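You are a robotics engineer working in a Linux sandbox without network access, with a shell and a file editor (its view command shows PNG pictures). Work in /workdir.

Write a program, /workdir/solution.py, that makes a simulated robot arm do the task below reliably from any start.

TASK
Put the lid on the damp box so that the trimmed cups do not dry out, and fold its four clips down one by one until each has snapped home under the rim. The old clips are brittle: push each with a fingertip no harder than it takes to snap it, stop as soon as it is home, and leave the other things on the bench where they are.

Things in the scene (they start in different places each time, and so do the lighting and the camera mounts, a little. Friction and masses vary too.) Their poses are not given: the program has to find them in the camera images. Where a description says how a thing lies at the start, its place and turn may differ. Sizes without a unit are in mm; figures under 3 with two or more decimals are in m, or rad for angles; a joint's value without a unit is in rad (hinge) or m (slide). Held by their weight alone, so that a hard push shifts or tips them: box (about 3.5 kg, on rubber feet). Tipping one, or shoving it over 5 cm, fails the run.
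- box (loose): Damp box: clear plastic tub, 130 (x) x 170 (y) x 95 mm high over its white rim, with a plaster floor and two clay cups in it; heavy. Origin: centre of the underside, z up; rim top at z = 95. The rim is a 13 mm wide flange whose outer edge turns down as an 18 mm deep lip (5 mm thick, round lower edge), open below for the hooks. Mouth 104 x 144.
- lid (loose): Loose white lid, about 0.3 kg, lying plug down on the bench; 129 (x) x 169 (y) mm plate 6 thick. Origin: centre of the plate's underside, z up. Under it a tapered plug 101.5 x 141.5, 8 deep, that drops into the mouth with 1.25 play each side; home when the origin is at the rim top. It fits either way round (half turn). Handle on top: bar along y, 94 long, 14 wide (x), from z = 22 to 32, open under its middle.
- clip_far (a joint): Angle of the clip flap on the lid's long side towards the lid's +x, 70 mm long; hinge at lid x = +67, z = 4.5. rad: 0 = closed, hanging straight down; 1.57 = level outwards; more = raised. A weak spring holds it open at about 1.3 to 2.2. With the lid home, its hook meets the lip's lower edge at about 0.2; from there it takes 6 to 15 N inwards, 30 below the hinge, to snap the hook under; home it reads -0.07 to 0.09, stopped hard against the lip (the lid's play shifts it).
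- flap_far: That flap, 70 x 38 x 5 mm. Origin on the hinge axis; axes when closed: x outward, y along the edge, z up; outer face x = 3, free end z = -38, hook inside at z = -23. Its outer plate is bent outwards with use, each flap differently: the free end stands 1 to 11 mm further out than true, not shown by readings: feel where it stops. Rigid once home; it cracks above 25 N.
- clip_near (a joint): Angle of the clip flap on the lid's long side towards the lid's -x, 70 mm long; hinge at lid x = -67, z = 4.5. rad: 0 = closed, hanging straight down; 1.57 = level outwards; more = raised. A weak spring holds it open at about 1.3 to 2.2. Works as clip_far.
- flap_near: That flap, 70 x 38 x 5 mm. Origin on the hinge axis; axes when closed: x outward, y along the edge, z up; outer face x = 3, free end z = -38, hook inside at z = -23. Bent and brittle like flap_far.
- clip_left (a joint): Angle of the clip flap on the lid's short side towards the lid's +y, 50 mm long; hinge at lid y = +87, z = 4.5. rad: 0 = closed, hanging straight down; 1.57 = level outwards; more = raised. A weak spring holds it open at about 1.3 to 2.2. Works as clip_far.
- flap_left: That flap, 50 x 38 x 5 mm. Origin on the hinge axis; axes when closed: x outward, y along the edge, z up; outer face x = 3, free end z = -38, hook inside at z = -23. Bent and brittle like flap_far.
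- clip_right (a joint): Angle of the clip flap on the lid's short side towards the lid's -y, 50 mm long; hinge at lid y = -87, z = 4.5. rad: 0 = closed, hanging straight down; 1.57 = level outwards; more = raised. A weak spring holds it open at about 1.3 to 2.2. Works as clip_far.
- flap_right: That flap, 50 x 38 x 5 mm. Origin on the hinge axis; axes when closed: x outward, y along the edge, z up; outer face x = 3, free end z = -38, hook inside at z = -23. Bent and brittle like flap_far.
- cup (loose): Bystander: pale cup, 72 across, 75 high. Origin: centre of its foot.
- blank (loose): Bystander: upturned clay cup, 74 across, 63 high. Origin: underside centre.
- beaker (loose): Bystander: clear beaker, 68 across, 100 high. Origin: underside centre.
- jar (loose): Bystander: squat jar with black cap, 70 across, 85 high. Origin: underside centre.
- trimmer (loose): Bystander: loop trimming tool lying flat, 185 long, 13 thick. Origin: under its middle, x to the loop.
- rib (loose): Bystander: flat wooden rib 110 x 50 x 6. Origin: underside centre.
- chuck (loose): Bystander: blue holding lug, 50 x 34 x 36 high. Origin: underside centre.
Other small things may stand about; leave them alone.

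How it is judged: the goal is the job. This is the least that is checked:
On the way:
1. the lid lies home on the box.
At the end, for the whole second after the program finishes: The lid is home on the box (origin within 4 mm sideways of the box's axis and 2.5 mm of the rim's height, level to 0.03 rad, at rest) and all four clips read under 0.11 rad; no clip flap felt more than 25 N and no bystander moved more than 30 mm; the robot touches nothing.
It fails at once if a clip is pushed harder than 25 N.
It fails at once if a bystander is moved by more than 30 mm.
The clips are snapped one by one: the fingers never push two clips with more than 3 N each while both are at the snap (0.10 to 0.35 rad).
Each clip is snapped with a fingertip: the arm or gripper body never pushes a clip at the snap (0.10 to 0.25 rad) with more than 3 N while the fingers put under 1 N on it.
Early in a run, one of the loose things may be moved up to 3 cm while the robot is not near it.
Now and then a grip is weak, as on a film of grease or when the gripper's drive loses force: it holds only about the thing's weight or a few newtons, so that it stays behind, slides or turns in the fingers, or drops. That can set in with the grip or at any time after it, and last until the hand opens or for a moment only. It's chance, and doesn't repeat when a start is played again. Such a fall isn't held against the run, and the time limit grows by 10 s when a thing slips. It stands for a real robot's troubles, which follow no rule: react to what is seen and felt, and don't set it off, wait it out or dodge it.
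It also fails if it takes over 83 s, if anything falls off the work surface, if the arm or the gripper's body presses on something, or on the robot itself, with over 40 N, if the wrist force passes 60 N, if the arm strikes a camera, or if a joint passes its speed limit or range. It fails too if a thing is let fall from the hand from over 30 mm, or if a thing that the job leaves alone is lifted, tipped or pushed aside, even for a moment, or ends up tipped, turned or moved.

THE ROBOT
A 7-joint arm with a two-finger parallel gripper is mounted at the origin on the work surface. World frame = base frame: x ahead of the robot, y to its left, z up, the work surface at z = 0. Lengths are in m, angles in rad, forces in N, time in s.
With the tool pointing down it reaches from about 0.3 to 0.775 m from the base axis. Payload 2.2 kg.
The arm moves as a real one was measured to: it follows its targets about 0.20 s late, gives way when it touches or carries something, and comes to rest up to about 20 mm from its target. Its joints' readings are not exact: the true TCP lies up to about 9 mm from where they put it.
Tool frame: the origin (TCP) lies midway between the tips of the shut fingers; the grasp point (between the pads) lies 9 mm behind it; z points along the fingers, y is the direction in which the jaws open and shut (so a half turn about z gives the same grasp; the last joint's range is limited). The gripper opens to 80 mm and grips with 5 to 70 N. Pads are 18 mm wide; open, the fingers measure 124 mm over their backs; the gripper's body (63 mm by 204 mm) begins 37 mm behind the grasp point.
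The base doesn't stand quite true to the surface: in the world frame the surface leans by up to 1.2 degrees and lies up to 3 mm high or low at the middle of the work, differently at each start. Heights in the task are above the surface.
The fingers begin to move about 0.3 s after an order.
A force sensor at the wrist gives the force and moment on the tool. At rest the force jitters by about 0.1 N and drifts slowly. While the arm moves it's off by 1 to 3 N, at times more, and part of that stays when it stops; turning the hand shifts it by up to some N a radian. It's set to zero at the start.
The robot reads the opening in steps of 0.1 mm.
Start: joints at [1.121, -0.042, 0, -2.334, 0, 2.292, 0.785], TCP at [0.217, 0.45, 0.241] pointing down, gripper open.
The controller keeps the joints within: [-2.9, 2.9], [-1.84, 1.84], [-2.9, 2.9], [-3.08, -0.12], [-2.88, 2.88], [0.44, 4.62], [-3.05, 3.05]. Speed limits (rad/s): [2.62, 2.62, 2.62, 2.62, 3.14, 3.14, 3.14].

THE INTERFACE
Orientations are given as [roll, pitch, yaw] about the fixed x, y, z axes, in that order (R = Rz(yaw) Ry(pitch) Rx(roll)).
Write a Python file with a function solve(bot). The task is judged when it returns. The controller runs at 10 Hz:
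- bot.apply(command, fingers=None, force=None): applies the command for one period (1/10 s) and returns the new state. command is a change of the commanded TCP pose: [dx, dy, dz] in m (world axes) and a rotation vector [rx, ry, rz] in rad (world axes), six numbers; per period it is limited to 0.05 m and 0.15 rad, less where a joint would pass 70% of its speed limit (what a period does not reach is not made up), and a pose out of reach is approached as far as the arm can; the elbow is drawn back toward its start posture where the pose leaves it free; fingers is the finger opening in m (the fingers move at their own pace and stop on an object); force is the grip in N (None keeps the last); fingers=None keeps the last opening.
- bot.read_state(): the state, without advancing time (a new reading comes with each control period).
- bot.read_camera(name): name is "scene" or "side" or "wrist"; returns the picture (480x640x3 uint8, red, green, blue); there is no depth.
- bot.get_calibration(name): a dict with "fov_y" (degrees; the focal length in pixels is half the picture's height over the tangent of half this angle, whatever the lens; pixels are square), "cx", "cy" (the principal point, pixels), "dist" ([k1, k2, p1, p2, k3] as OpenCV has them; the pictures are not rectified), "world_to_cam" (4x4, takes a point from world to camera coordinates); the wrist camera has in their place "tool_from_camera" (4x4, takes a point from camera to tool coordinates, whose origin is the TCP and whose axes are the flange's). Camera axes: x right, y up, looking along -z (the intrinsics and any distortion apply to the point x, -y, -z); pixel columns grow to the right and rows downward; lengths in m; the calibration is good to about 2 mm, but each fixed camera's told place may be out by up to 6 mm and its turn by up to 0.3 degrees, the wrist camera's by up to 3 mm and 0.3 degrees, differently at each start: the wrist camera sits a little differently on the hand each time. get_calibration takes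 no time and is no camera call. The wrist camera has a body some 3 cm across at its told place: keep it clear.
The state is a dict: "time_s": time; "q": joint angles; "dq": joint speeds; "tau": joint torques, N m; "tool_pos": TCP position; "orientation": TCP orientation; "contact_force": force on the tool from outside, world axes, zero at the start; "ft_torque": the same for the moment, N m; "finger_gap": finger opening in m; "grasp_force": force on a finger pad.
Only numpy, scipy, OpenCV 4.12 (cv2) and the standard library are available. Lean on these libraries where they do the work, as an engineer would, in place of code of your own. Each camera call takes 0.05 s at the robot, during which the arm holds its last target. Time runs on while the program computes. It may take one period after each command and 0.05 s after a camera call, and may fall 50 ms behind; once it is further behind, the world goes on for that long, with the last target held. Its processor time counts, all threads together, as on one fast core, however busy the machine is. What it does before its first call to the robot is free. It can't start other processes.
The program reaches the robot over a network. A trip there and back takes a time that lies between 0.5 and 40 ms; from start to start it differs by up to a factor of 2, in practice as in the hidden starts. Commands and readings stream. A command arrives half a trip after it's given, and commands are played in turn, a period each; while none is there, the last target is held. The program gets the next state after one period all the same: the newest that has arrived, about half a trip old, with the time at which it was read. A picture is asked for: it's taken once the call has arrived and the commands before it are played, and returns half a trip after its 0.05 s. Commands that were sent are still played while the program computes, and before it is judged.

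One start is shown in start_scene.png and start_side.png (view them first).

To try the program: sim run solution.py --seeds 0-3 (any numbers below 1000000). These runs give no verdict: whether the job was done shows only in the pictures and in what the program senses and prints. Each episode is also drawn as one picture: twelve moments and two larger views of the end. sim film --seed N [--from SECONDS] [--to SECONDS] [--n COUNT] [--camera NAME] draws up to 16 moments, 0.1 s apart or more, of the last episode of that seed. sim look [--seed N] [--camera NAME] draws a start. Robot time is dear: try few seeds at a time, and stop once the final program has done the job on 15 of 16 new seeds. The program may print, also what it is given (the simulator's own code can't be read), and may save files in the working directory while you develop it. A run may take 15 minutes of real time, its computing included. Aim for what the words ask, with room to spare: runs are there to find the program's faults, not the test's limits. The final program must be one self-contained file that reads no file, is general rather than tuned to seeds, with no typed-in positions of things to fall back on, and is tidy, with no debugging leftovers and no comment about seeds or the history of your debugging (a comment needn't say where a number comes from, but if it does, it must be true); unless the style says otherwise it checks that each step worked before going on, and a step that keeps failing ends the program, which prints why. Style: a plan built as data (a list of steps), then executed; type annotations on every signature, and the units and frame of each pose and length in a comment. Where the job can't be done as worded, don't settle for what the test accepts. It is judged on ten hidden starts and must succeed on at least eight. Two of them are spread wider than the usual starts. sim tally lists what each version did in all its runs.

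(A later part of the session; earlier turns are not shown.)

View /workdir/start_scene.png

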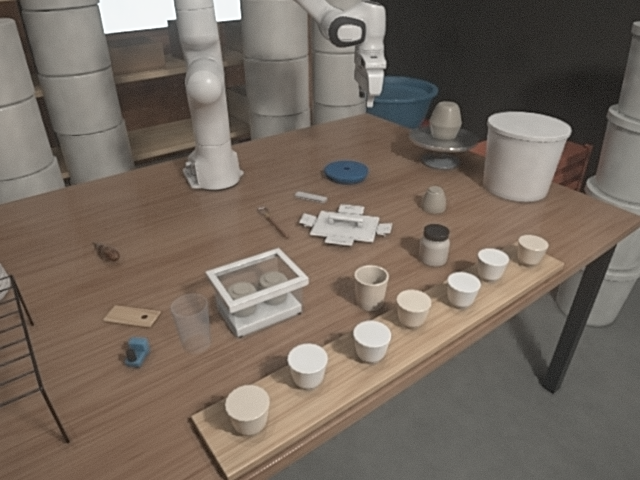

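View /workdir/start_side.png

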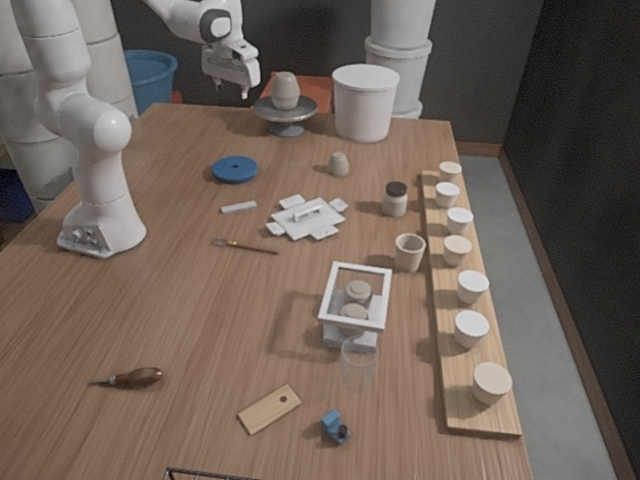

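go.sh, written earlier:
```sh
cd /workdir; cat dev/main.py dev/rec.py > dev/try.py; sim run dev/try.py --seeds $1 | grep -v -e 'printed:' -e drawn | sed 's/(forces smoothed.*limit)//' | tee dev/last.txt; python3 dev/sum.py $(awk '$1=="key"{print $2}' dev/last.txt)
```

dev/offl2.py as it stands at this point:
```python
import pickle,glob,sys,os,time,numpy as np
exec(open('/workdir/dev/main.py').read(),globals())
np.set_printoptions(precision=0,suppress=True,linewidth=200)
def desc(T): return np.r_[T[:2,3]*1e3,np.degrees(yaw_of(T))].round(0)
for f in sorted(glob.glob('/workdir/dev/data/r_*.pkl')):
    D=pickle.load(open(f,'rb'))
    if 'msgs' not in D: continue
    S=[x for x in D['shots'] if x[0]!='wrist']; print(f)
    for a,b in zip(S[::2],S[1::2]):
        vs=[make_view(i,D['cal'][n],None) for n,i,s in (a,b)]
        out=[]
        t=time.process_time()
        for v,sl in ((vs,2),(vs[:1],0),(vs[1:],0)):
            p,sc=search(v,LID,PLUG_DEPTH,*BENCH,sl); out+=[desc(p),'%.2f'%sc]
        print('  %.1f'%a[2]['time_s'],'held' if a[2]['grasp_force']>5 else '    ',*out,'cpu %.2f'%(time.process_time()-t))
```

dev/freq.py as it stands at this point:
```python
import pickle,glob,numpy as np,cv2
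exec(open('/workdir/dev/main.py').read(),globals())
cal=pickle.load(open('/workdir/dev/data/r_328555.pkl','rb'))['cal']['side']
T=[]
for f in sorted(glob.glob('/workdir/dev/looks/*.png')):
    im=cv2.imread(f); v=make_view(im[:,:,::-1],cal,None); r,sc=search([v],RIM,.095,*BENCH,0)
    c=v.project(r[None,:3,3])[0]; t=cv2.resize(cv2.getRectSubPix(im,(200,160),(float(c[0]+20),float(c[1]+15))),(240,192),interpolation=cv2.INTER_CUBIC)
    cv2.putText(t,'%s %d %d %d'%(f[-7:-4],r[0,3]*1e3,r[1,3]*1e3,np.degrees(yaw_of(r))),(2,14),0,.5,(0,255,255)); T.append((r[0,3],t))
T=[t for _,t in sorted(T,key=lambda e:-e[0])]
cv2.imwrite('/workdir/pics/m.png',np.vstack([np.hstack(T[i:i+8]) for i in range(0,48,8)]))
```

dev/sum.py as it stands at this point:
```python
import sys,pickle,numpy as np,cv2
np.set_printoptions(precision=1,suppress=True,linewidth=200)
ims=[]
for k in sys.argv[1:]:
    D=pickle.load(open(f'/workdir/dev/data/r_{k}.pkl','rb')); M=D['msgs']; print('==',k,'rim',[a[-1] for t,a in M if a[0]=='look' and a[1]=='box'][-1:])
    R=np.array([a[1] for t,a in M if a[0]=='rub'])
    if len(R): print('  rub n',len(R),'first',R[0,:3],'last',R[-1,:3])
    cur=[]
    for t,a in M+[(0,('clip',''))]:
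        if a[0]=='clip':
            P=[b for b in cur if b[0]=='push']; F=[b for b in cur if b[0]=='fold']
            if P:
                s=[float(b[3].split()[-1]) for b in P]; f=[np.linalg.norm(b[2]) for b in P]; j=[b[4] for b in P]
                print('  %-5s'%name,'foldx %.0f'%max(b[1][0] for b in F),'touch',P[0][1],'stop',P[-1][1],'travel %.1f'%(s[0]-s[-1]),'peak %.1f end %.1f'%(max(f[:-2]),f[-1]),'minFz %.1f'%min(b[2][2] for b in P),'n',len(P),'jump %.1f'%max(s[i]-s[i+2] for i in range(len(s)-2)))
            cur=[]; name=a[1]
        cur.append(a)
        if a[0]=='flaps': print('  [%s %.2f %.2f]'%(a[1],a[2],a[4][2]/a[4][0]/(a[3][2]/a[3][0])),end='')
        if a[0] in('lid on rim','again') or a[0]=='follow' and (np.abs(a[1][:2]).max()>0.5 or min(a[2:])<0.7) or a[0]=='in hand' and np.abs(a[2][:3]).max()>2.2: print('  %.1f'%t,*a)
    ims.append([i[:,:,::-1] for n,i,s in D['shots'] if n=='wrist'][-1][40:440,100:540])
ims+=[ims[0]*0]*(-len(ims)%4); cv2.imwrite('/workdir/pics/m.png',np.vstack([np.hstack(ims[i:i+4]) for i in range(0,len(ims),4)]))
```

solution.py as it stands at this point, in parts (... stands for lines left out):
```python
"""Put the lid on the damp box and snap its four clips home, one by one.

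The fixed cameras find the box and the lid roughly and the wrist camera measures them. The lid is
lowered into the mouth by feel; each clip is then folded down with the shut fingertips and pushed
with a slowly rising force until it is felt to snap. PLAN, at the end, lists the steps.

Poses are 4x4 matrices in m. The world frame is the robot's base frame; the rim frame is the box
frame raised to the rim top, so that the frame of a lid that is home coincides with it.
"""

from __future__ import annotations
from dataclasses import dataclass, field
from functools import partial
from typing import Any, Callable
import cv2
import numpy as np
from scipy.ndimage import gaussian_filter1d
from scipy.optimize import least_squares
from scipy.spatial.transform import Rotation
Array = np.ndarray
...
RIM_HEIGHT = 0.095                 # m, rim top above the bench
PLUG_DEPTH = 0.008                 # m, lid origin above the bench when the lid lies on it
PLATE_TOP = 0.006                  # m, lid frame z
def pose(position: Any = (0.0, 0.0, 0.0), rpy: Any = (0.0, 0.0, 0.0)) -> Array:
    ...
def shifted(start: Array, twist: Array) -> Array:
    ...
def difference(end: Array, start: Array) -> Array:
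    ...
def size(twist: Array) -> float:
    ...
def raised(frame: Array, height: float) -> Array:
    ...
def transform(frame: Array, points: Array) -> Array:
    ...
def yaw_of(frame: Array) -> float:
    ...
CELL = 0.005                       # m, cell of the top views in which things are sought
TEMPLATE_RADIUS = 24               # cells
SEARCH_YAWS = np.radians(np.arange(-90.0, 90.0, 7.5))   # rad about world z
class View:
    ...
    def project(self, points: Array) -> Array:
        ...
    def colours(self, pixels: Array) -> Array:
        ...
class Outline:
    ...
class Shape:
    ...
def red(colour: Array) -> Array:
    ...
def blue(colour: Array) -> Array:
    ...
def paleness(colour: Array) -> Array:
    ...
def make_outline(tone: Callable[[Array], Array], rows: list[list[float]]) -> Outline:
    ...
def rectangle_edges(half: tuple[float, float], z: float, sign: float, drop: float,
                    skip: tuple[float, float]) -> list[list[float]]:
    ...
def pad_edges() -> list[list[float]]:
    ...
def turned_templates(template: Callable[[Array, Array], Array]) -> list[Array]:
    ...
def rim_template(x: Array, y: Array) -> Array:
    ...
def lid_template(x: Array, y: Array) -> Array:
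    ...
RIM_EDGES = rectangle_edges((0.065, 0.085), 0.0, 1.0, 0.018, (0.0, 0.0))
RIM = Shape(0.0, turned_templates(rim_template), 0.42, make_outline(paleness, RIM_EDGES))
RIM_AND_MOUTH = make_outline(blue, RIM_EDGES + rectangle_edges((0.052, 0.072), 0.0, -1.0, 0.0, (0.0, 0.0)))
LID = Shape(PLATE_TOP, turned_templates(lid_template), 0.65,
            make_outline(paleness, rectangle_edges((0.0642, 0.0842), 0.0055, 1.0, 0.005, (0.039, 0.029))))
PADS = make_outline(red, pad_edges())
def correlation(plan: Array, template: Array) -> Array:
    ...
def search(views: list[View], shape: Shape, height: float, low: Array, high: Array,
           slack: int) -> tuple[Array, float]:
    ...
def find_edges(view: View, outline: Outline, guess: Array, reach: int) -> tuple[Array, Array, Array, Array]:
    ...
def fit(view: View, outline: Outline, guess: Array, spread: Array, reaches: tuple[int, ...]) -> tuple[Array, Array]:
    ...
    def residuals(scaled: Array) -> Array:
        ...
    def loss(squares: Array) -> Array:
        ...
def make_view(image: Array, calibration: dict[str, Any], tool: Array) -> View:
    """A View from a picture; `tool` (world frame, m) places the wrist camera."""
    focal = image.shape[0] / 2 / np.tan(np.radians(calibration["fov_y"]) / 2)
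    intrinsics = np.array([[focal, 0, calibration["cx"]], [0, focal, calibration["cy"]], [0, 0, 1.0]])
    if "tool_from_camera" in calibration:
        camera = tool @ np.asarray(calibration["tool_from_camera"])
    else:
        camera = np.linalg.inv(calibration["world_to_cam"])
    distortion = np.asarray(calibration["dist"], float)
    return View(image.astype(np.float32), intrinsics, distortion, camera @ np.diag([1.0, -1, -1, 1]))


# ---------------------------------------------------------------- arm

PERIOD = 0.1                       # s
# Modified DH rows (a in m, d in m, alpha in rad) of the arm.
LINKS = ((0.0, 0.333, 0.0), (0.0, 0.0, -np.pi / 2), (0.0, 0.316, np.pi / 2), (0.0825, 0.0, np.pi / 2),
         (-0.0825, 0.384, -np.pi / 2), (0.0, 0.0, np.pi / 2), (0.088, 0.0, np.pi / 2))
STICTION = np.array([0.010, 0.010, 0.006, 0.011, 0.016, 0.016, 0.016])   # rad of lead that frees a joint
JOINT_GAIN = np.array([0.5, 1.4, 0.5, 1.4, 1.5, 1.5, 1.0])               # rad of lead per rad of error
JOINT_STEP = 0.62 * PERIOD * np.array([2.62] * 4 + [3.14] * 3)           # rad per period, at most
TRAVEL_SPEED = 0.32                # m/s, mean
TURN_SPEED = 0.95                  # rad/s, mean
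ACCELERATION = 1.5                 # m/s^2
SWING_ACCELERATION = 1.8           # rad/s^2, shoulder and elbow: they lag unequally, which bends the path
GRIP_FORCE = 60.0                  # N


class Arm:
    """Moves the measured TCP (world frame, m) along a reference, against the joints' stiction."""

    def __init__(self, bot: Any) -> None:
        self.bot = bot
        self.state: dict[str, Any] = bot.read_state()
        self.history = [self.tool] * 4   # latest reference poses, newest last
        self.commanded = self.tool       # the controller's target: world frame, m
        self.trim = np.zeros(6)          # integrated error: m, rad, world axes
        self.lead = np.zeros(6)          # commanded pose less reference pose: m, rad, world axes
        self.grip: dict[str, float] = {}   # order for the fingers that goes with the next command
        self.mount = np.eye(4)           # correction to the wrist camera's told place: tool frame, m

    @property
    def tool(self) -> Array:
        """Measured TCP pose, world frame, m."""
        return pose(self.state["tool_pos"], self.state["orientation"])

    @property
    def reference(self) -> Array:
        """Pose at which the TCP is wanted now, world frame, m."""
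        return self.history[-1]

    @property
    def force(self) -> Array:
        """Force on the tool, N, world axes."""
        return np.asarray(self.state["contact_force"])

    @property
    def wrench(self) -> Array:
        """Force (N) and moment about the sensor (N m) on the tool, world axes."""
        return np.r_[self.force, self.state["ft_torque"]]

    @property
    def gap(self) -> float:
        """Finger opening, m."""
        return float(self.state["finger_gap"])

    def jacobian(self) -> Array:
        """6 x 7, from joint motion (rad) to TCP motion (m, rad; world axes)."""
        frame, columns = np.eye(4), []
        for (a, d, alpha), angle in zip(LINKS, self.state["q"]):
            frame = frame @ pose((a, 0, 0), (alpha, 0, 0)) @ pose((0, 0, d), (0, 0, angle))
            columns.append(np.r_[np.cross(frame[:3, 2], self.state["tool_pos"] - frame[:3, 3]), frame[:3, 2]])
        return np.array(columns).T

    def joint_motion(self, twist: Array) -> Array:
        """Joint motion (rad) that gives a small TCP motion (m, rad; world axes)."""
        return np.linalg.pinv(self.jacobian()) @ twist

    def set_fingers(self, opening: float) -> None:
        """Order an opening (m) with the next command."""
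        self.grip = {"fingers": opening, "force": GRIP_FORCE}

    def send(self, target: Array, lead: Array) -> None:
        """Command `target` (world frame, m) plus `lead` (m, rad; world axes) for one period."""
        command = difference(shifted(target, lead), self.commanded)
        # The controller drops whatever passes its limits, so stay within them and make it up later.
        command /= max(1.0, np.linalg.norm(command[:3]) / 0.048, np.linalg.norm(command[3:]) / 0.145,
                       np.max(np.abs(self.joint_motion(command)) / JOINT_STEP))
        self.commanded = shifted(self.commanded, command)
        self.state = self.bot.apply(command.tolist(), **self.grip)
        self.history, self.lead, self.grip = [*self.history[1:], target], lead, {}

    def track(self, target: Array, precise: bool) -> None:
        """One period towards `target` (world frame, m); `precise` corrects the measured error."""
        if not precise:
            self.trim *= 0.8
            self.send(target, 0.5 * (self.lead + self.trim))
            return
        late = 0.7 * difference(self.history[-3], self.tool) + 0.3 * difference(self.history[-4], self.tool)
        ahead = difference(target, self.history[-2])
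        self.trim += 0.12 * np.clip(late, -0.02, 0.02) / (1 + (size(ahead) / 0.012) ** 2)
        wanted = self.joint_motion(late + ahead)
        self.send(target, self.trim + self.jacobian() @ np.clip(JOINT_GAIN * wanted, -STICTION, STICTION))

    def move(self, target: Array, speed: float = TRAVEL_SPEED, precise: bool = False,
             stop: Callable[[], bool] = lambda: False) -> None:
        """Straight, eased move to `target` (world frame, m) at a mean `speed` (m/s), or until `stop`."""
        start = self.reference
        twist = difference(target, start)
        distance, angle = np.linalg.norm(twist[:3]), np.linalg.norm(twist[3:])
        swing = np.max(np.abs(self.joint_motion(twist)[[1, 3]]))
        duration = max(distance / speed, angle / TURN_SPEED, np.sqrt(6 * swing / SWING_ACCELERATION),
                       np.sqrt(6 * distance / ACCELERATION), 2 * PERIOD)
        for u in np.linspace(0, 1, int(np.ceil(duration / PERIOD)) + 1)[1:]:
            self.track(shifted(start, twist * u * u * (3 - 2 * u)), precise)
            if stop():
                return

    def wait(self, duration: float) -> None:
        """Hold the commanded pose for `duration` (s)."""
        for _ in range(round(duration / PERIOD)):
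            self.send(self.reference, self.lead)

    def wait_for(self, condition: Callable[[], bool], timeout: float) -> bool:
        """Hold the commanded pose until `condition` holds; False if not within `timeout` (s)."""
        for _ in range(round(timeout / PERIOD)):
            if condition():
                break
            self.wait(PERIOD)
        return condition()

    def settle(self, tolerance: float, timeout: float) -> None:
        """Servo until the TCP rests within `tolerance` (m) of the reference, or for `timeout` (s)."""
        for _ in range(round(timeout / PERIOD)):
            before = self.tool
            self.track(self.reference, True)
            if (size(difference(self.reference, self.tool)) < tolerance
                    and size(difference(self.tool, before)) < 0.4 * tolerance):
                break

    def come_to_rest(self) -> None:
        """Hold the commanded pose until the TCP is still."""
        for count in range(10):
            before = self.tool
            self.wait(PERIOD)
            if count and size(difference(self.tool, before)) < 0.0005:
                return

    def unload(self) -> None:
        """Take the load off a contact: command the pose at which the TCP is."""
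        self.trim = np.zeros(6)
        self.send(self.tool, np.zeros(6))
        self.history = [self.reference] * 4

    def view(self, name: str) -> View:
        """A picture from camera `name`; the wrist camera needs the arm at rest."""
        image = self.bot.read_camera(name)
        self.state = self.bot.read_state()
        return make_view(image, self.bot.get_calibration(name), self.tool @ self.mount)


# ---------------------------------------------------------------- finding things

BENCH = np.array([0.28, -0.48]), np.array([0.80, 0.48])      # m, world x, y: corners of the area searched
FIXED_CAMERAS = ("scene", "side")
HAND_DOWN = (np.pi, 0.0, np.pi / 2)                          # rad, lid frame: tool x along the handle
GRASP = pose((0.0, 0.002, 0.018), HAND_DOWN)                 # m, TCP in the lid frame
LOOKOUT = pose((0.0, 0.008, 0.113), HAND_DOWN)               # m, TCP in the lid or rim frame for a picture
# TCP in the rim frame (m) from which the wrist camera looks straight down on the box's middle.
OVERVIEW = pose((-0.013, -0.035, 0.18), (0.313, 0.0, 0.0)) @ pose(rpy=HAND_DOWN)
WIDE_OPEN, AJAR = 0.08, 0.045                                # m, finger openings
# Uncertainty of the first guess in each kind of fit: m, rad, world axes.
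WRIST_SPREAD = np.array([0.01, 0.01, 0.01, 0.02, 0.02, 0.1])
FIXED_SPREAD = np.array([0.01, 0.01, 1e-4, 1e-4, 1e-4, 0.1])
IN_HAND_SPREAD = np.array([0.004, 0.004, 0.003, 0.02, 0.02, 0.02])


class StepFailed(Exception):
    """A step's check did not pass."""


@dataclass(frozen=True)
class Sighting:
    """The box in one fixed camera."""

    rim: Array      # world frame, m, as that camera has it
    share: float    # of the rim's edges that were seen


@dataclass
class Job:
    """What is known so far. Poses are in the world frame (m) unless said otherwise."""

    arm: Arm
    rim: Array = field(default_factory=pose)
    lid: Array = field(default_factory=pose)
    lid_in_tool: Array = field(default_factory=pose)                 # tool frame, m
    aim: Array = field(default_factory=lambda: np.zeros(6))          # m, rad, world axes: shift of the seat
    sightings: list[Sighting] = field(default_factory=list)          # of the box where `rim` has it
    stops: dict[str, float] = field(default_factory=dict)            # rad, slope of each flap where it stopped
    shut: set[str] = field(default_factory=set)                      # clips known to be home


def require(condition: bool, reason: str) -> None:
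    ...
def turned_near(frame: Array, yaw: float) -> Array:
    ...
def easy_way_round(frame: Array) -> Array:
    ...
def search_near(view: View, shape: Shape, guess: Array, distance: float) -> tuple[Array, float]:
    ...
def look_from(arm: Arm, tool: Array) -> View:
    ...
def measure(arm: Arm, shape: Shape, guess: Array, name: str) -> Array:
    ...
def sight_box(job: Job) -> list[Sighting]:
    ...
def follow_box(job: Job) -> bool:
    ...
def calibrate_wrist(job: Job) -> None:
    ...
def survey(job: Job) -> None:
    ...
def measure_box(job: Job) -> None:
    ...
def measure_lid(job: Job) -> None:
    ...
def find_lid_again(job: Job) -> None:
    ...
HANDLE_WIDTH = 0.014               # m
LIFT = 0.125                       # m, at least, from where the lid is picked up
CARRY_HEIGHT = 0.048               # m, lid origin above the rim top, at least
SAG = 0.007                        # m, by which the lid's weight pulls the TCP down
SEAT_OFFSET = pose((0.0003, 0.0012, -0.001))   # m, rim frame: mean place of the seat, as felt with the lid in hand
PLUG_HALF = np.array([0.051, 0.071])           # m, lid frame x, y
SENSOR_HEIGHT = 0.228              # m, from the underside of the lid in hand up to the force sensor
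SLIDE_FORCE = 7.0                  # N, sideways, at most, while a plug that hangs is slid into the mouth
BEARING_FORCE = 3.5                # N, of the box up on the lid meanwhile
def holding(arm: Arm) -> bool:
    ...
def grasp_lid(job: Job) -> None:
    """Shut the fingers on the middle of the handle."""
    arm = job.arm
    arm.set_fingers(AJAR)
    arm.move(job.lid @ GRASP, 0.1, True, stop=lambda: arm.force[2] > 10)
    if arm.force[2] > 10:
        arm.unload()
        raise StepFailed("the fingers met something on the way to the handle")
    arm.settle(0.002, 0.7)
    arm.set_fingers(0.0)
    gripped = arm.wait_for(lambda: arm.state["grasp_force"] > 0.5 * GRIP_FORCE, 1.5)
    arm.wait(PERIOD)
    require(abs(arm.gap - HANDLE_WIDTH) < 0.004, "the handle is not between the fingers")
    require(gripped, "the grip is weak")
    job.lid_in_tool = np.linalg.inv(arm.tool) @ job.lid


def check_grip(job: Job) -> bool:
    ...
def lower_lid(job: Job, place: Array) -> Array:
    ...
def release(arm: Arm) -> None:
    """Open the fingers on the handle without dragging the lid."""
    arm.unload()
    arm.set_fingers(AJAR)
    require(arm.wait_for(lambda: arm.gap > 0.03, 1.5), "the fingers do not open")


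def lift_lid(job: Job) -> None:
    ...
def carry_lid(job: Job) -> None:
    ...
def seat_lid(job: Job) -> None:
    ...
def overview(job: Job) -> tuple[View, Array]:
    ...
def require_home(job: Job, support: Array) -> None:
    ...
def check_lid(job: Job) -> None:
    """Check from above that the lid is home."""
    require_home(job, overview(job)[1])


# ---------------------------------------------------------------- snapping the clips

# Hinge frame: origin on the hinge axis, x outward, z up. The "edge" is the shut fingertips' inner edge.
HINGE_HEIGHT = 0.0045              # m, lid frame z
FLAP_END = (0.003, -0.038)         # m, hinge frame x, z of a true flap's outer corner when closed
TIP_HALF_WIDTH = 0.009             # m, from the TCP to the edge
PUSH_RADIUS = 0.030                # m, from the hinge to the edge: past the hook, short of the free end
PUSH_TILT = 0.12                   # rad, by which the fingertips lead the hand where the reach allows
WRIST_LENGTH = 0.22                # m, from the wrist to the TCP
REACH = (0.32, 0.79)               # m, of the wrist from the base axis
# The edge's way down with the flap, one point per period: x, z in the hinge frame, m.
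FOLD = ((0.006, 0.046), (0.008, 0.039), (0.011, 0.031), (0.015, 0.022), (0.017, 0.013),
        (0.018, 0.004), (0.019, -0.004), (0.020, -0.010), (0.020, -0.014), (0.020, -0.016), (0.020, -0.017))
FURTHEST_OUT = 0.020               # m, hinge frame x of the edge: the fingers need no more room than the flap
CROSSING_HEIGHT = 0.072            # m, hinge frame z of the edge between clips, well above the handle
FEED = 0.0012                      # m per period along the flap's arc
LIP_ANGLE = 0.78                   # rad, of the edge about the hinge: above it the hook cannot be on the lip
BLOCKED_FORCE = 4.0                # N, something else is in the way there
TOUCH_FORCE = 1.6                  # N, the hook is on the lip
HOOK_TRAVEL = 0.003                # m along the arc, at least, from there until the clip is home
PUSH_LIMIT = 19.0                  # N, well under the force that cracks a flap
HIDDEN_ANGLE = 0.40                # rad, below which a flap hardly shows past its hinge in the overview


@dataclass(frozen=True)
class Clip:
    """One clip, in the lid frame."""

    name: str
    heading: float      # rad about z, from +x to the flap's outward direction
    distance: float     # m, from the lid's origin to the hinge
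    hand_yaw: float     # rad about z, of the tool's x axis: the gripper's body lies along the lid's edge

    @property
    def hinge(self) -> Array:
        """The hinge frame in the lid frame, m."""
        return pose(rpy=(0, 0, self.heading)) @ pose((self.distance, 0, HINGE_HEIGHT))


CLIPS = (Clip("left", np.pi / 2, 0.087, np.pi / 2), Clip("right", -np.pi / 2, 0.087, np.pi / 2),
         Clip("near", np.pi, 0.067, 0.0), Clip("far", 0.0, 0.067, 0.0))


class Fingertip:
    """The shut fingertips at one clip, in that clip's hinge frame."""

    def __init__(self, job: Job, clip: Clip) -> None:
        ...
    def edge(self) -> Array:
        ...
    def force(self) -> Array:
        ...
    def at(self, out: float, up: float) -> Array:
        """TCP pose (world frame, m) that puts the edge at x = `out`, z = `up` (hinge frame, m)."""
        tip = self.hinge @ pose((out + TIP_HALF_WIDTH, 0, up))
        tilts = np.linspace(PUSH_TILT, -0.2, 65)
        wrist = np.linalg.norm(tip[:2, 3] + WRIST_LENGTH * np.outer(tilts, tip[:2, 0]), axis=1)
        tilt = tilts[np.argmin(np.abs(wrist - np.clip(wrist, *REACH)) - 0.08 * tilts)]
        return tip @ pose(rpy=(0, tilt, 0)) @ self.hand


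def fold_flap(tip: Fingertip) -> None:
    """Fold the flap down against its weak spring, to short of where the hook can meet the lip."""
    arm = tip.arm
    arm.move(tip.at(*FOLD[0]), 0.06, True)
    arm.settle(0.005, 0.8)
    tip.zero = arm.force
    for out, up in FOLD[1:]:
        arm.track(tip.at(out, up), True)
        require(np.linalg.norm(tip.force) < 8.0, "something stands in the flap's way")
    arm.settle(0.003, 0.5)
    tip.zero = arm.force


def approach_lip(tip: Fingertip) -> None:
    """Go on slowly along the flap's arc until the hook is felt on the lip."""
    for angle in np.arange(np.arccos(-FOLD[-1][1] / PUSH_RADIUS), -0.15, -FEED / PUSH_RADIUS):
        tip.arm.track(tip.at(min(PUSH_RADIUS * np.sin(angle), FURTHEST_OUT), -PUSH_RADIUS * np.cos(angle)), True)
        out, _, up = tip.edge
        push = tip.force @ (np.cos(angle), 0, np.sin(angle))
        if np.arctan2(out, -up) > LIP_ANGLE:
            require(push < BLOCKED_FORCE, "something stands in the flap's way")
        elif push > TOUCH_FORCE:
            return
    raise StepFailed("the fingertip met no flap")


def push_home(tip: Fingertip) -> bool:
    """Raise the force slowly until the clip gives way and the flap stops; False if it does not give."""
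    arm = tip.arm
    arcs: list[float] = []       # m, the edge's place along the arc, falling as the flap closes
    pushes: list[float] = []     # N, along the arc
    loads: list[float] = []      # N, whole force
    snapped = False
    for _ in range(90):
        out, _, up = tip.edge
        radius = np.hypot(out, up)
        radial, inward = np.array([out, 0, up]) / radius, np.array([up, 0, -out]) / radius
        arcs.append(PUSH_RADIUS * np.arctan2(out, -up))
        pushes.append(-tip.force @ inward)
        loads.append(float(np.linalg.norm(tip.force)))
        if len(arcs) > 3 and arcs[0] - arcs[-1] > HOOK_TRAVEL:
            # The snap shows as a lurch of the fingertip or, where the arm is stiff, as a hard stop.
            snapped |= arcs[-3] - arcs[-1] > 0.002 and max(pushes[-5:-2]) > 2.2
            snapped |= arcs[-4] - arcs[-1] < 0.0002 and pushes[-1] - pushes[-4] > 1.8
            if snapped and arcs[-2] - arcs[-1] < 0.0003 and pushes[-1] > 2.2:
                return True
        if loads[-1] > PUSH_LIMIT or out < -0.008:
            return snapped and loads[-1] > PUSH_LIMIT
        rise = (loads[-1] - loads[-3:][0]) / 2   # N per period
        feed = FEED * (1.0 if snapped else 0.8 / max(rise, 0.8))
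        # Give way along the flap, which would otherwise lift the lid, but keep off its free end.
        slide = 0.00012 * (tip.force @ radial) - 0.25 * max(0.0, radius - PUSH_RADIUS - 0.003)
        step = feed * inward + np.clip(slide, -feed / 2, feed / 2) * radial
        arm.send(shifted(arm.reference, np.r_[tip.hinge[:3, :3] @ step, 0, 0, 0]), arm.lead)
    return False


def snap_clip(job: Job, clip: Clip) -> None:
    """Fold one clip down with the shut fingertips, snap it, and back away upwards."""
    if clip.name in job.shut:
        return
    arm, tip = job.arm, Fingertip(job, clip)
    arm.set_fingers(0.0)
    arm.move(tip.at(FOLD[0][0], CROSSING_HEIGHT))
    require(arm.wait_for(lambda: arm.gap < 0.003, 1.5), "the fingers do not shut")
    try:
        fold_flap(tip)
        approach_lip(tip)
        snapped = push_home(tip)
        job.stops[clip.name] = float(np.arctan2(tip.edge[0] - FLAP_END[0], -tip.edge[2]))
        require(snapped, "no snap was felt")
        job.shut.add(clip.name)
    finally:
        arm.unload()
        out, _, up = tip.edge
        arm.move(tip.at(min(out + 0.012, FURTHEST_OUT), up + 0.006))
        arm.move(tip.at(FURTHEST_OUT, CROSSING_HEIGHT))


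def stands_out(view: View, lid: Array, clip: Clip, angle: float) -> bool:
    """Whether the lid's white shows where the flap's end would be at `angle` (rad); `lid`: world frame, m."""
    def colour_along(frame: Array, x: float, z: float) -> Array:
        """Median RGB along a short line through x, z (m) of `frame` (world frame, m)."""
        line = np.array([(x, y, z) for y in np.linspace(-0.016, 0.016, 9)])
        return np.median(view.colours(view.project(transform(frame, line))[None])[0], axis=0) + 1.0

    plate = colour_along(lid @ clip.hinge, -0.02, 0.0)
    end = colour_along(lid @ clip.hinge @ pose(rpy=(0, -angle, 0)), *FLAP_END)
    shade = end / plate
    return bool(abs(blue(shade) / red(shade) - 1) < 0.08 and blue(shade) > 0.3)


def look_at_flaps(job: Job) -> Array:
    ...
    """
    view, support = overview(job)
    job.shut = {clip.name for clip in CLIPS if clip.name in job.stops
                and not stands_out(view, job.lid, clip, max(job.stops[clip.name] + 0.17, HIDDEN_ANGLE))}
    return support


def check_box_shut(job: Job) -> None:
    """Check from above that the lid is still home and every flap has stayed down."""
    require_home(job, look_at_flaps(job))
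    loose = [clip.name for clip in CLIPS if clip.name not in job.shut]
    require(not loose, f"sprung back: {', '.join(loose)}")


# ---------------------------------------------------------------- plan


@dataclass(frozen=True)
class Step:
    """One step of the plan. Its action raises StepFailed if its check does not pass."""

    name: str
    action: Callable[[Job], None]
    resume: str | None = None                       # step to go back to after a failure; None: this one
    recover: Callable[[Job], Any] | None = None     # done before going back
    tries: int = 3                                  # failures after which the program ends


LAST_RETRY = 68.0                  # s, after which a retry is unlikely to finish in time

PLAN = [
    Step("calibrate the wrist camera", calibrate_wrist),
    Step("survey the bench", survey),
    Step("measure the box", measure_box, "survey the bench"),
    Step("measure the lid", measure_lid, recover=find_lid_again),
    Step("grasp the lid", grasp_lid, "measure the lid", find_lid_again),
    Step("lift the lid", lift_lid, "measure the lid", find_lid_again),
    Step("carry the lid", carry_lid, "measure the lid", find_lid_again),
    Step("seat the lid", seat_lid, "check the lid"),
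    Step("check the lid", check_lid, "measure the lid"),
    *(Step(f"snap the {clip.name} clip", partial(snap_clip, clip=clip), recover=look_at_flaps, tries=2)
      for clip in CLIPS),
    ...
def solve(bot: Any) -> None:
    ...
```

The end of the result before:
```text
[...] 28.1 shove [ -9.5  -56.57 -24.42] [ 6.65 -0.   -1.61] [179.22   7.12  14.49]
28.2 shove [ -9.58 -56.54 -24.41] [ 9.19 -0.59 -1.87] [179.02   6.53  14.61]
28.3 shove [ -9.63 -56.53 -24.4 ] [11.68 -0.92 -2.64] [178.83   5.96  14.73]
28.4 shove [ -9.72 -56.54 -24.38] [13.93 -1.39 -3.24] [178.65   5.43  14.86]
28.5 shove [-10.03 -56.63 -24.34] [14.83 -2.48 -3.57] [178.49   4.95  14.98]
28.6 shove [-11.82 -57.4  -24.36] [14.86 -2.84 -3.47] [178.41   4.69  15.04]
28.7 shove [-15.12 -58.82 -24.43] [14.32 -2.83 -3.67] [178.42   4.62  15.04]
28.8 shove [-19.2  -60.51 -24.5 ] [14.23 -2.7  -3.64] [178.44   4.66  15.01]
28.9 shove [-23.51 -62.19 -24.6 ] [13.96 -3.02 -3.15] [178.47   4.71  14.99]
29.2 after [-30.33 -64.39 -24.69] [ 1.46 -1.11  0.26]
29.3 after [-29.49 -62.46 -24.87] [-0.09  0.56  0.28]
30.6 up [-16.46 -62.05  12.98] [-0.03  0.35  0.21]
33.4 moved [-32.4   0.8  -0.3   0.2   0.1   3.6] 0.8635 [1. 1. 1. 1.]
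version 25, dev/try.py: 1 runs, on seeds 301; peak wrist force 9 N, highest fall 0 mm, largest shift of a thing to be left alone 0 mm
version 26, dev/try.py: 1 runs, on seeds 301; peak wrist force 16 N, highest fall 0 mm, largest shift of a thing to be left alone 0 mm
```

```bash
cd /workdir && python3 - <<'E'
import pickle,glob,numpy as np
np.set_printoptions(precision=1,suppress=True,linewidth=250)
for f in sorted(glob.glob('dev/data/r_*.pkl')):
    D=pickle.load(open(f,'rb'))
    if 'msgs' not in D: continue
    F=[np.linalg.norm(a[2]) for t,a in D['msgs'] if a[0]=='fold']
    N=[np.linalg.norm(a[2]) for t,a in D['msgs'] if a[0]=='near' and np.arctan2(a[1][0],-a[1][2])>.78]
    if F: print(f[-10:],np.sort(F)[-3:],np.sort(N)[-3:])
s=open('dev/main.py').read()
def rep(a,b):
    global s
    assert s.count(a)==1,(a,s.count(a)); s=s.replace(a,b)
rep('''    shut: set[str] = field(default_factory=set)                      # clips known to be home
''','''    shut: set[str] = field(default_factory=set)                      # clips known to be home
    blocked: bool = False                                            # the last flap met a neighbour of the box
''')
rep('''BLOCKED_FORCE = 4.0                # N, something else is in the way there
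''','''BLOCKED_FORCE = 4.0                # N, felt above that angle: something stands in the flap's way
''')
rep('''HIDDEN_ANGLE = 0.40 ''','''SHOVE = 0.036                      # m, by which a corner of the box is slid to free a flap; its middle moves less
SHOVE_LIMIT = 27.0                 # N
HIDDEN_ANGLE = 0.40 ''')
rep('''    distance: float     # m, from the lid's origin to the hinge
''','''    distance: float     # m, from the lid's origin to the hinge
    corner: float       # m, hinge frame y of a place on the rim beside the flap, near the corner
''')
rep('''CLIPS = (Clip("left", np.pi / 2, 0.087, np.pi / 2), Clip("right", -np.pi / 2, 0.087, np.pi / 2),
         Clip("near", np.pi, 0.067, 0.0), Clip("far", 0.0, 0.067, 0.0))''','''CLIPS = (Clip("left", np.pi / 2, 0.087, 0.052, np.pi / 2), Clip("right", -np.pi / 2, 0.087, -0.052, np.pi / 2),
         Clip("near", np.pi, 0.067, 0.07, 0.0), Clip("far", 0.0, 0.067, 0.07, 0.0))''')
rep('''        return tip @ pose(rpy=(0, tilt, 0)) @ self.hand
''','''        return tip @ pose(rpy=(0, tilt, 0)) @ self.hand

    def advance(self, step: Array) -> None:
        """One period with the command moved on by `step` (m, hinge axes); against a stop the force rises."""
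        self.arm.send(shifted(self.arm.reference, np.r_[self.hinge[:3, :3] @ step, 0, 0, 0]), self.arm.lead)

    def back_away(self) -> None:
        """Take the load off, leave the contact outwards and rise to the crossing height."""
        self.arm.unload()
        out, along, up = self.edge
        out = min(out + 0.012, FURTHEST_OUT)
        self.arm.move(self.at(out, up + 0.006, along))
        self.arm.move(self.at(min(out + 0.005, FURTHEST_OUT), CROSSING_HEIGHT, along))
''')
rep('''def fold_flap(tip: Fingertip) -> None:
    """Fold the flap down against its weak spring, to short of where the hook can meet the lip."""''','''def fold_flap(tip: Fingertip) -> bool:
    """Fold the flap down against its weak spring, to short of the lip; False if it is blocked."""''')
rep('''        require(np.linalg.norm(tip.force) < 8.0, "something stands in the flap's way")
    arm.settle(0.003, 0.5)
    tip.zero = arm.force
''','''        if np.linalg.norm(tip.force) > BLOCKED_FORCE:
            return False
    arm.settle(0.003, 0.5)
    tip.zero = arm.force
    return True
''')
rep('''def approach_lip(tip: Fingertip) -> None:
    """Go on slowly along the flap's arc until the hook is felt on the lip."""''','''def approach_lip(tip: Fingertip) -> bool:
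    """Go on slowly along the flap's arc until the hook is felt on the lip; False if the flap is blocked."""''')
rep('''        push = tip.force @ (np.cos(angle), 0, np.sin(angle))
        if np.arctan2(out, -up) > LIP_ANGLE:
            require(push < BLOCKED_FORCE, "something stands in the flap's way")
        elif push > TOUCH_FORCE:
            return
''','''        if np.arctan2(out, -up) > LIP_ANGLE:
            if np.linalg.norm(tip.force) > BLOCKED_FORCE:
                return False
        elif tip.force @ (np.cos(angle), 0, np.sin(angle)) > TOUCH_FORCE:
            return True
''')
rep('''    arm = tip.arm
    arcs: list''','''    arcs: list''')
rep('''        step = feed * inward + np.clip(slide, -feed / 2, feed / 2) * radial
        arm.send(shifted(arm.reference, np.r_[tip.hinge[:3, :3] @ step, 0, 0, 0]), arm.lead)
''','''        tip.advance(feed * inward + np.clip(slide, -feed / 2, feed / 2) * radial)
''')
rep('''        fold_flap(tip)
        approach_lip(tip)
''','''        job.blocked = not (fold_flap(tip) and approach_lip(tip))
        require(not job.blocked, "something stands in the flap's way")
''')
a=s.index('        arm.unload()\n        out, _, up = tip.edge'); b=s.index('def stands_out')
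s=s[:a]+'''        tip.back_away()


def shove_corner(tip: Fingertip, along: float) -> None:
    """Slide the box inwards by its rim at y = `along` (m, hinge frame).

    Pushed near a corner the box slews, which takes far less force than it would to tip it.
    """
    arm = tip.arm
    arm.move(tip.at(0.008, 0.04, along), precise=True)
    arm.settle(0.005, 0.4)
    tip.zero = arm.force
    arm.move(tip.at(0.007, -0.011, along), 0.06, True, stop=lambda: tip.force[2] > BLOCKED_FORCE)
    require(tip.force[2] <= BLOCKED_FORCE, "there is no room for the fingers beside the box")
    arm.settle(0.003, 0.4)
    height = tip.edge[2]
    for _ in range(50):
        dbg('shove', tip.edge*1e3, tip.force)
        if tip.edge[0] < -SHOVE:
            return
        if np.linalg.norm(tip.force) > SHOVE_LIMIT or tip.edge[2] > height + 0.005:   # stuck, or starting to tilt
            break
        tip.advance(np.array([-0.0035, 0.0004 * tip.force[1], 0.0]))
    raise StepFailed("the box does not slide")


def make_room(job: Job, clip: Clip) -> None:
    """Slide the box a little away from whatever blocks a flap, which stays put, and measure it again."""
    print(f"Sliding the box clear of what blocks the {clip.name} flap.")
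    tip = Fingertip(job, clip)
    try:
        shove_corner(tip, clip.corner)
    finally:
        tip.back_away()
        expected = shifted(job.rim, np.r_[0.6 * min(tip.edge[0] - 0.017, 0.0) * tip.hinge[:3, 0], 0, 0, 0])
    rim_in_lid = np.linalg.inv(job.lid) @ job.rim
    view = look_from(job.arm, expected @ OVERVIEW)
    job.lid, support = fit(view, LID.outline, search_near(view, LID, expected, 0.04)[0], WRIST_SPREAD, (20, 8, 3, 2))
    require(support.min() > 0.4, "the lid's edges do not fit its shape")
    motion = np.linalg.inv(job.rim) @ job.lid @ rim_in_lid
    dbg('moved', desc(motion), support)
    job.rim = job.rim @ pose((*motion[:2, 3], 0.0), (0, 0, yaw_of(motion)))


'''+s[b:]
rep('''        expected = shifted(job.rim, np.r_[0.6 * min(tip.edge[0] - 0.017, 0.0) * tip.hinge[:3, 0], 0, 0, 0])
''','''    expected = shifted(job.rim, np.r_[-0.7 * SHOVE * tip.hinge[:3, 0], 0, 0, np.copysign(0.15, clip.corner)])
''')
rep('''def check_box_shut(''','''def prepare_retry(job: Job, clip: Clip) -> None:
    """After a failed push: make room if the flap was blocked, else see whether it is home after all."""
    if job.blocked:
        job.blocked = False
        make_room(job, clip)
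    else:
        look_at_flaps(job)


def check_box_shut(''')
rep('''partial(snap_clip, clip=clip), recover=look_at_flaps, tries=2)
      for clip in CLIPS),''','''partial(snap_clip, clip=clip),
           recover=partial(prepare_retry, clip=clip), tries=2) for clip in CLIPS),''')
rep("Callable[[Job], Any] | None = None     #","Callable[[Job], None] | None = None    #")
rep('''with a slowly rising force until it is felt to snap. PLAN, at the end, lists the steps.''','''with a slowly rising force until it is felt to snap. If a neighbour stands in a flap's way, the box
is slid a little clear of it. PLAN, at the end, lists the steps.''')
open('dev/main.py','w').write(s)
E
sed -i "s/a\[0\] in('lid on rim','again')/a[0] in('lid on rim','again','moved')/" dev/sum.py; bash dev/go.sh 301,518,545; sim tally | tail -2
```

View /workdir/pics/m.png

```text
302021.pkl [1.2 1.2 1.4] [0.9 0.9 1. ]
311648.pkl [1.4 1.4 1.4] [0.9 1.  1.1]
316691.pkl [1.2 1.2 1.2] [0.9 1.  1. ]
317404.pkl [1.  1.1 1.1] [0.9 0.9 1. ]
321145.pkl [1.6 1.7 2.3] [0.9 0.9 1. ]
322163.pkl [1.2 1.4 1.7] [0.8 0.9 0.9]
324034.pkl [2.3 2.3 2.8] [0.9 0.9 1. ]
324541.pkl [3.1 3.6 3.6] []
325929.pkl [1.7 2.1 3.2] [6.8 7.1 7.2]
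331476.pkl [1.2 1.2 1.3] [0.8 1.1 1.3]
339095.pkl [1.2 1.3 1.4] [1.1 1.1 1.3]
339560.pkl [1.7 1.9 2. ] [0.6 0.7 0.8]
342881.pkl [1.2 1.4 1.4] [0.7 0.7 0.8]
345085.pkl [1.2 1.4 1.4] [0.8 0.8 0.8]
347480.pkl [1.2 1.3 1.4] [0.9 1.  1.1]
354686.pkl [1.5 1.6 1.7] [0.9 1.  1.1]
seed 301: ran (68.68 s, 0.97 s of it while the program computed)
  peaks : {'wrist_N': 16.36, 'joint_speed': 0.53}
    48.1 s: could not snap the far clip: something stands in the flap's way.
    Sliding the box clear of what blocks the far flap.
    Done after 67.4 s: the lid is home and all four clips snapped.
    key 328555 t 67.3083
seed 518: ran (60.6 s, 0.97 s of it while the program computed)
  peaks : {'wrist_N': 14.77, 'joint_speed': 0.51}
    The box has been moved.
    46.0 s: could not snap the far clip: something stands in the flap's way.
    Sliding the box clear of what blocks the far flap.
    59.3 s: could not snap the far clip: something stands in the flap's way.
    Giving up.
    key 326273 t 59.275
seed 545: ran (55.25 s, 0.82 s of it while the program computed)
  peaks : {'wrist_N': 19.92, 'joint_speed': 0.5}
    48.4 s: could not snap the far clip: something stands in the flap's way.
    Sliding the box clear of what blocks the far flap.
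    53.9 s: could not snap the far clip: the box does not slide.
    Giving up.
    key 317968 t 53.9333
3 run
== 328555 rim [array([637.9, -77.8,  96.3,  -0.6,   1.2,  15.1])]
  rub n 1 first [ 0.5  1.4 -1.4] last [ 0.5  1.4 -1.4]
  18.1 lid on rim [-2.9 -3.4 -2.4 -5.1  1.8 -3.8] [1. 1. 1. 1.]
  left  foldx 21 touch [ 16.5   1.2 -23.7] stop [ 10.9   0.9 -27.1] travel 6.8 peak 5.3 end 6.3 minFz 0.9 n 14 jump 3.0
  right foldx 17 touch [ 13.6   4.2 -27. ] stop [  7.6   4.2 -29.7] travel 6.5 peak 5.4 end 5.6 minFz 2.0 n 12 jump 3.8
  near  foldx 20 touch [  8.   -0.6 -29.4] stop [  1.6  -0.6 -30.9] travel 6.4 peak 6.2 end 7.1 minFz 1.0 n 12 jump 3.4
  56.9 moved [-27.9   0.2  -0.4   0.2  -0.1  14.1] [1. 1. 1. 1.]
  [left 0.45 0.69]  [right 0.40 0.70]  [near 0.40 0.71]  [far 0.42 0.76]  67.3 lid on rim [-1.9 -4.1 -3.  -4.1  1.1 -4. ] [1. 1. 1. 1.]
  far   foldx 18 touch [ 16.8  -3.1 -27.4] stop [ 10.7  -2.8 -30.2] travel 6.3 peak 4.4 end 4.8 minFz 0.9 n 11 jump 3.5
== 326273 rim [array([610.8, 183.5,  98.2,  -0.7,   0. ,   8.9])]
  rub n 1 first [-0.1  1.1 -1. ] last [-0.1  1.1 -1. ]
  10.1 follow [24.8 15.   0.   0.   0.  -0.6] 0.886969696969697 0.8296969696969697
  17.9 lid on rim [-0.5 -3.2 -2.4  0.9  4.2 -2.4] [1. 1. 1. 1.]
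  left  foldx 19 touch [ 18.   -0.1 -23. ] stop [ 12.8  -1.6 -27.6] travel 6.9 peak 5.3 end 5.5 minFz 1.8 n 14 jump 3.4
  right foldx 20 touch [ 11.2  -1.2 -28.2] stop [  4.5  -0.8 -30.9] travel 7.0 peak 5.6 end 7.1 minFz -0.1 n 14 jump 3.2
  near  foldx 21 touch [ 13.    0.2 -27.1] stop [  7.4   0.2 -29.6] travel 6.0 peak 4.5 end 8.8 minFz 0.6 n 9 jump 3.0
  54.6 moved [-26.9  -1.1  -0.4   0.4   0.1  13.6] [1. 1. 1. 1.]
== 317968 rim [array([610.9, 203.2,  94.1,  -1.5,  -0.1,  16.6])]
  rub n 1 first [ 0.2  1.3 -0.7] last [ 0.2  1.3 -0.7]
  18.8 lid on rim [-1.4 -2.5 -1.7 -9.5  7.1 -3.8] [1. 1. 1. 1.]
  left  foldx 18 touch [ 16.5  -0.1 -24.3] stop [ 10.5  -0.6 -27.8] travel 7.1 peak 6.2 end 6.3 minFz 1.2 n 14 jump 3.6
  right foldx 18 touch [ 10.7  -0.1 -28.2] stop [  4.4   0.1 -30.5] travel 6.6 peak 5.9 end 7.4 minFz 0.5 n 14 jump 3.3
  near  foldx 21 touch [ 10.   -0.1 -28.1] stop [  3.6  -0.  -29.7] travel 6.6 peak 6.9 end 8.9 minFz 1.0 n 13 jump 2.8
version 26, dev/try.py: 1 runs, on seeds 301; peak wrist force 16 N, highest fall 0 mm, largest shift of a thing to be left alone 0 mm
version 27, dev/try.py: 3 runs, on seeds 301,518,545; peak wrist force 20 N, highest fall 0 mm, largest shift of a thing to be left alone 0 mm
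```

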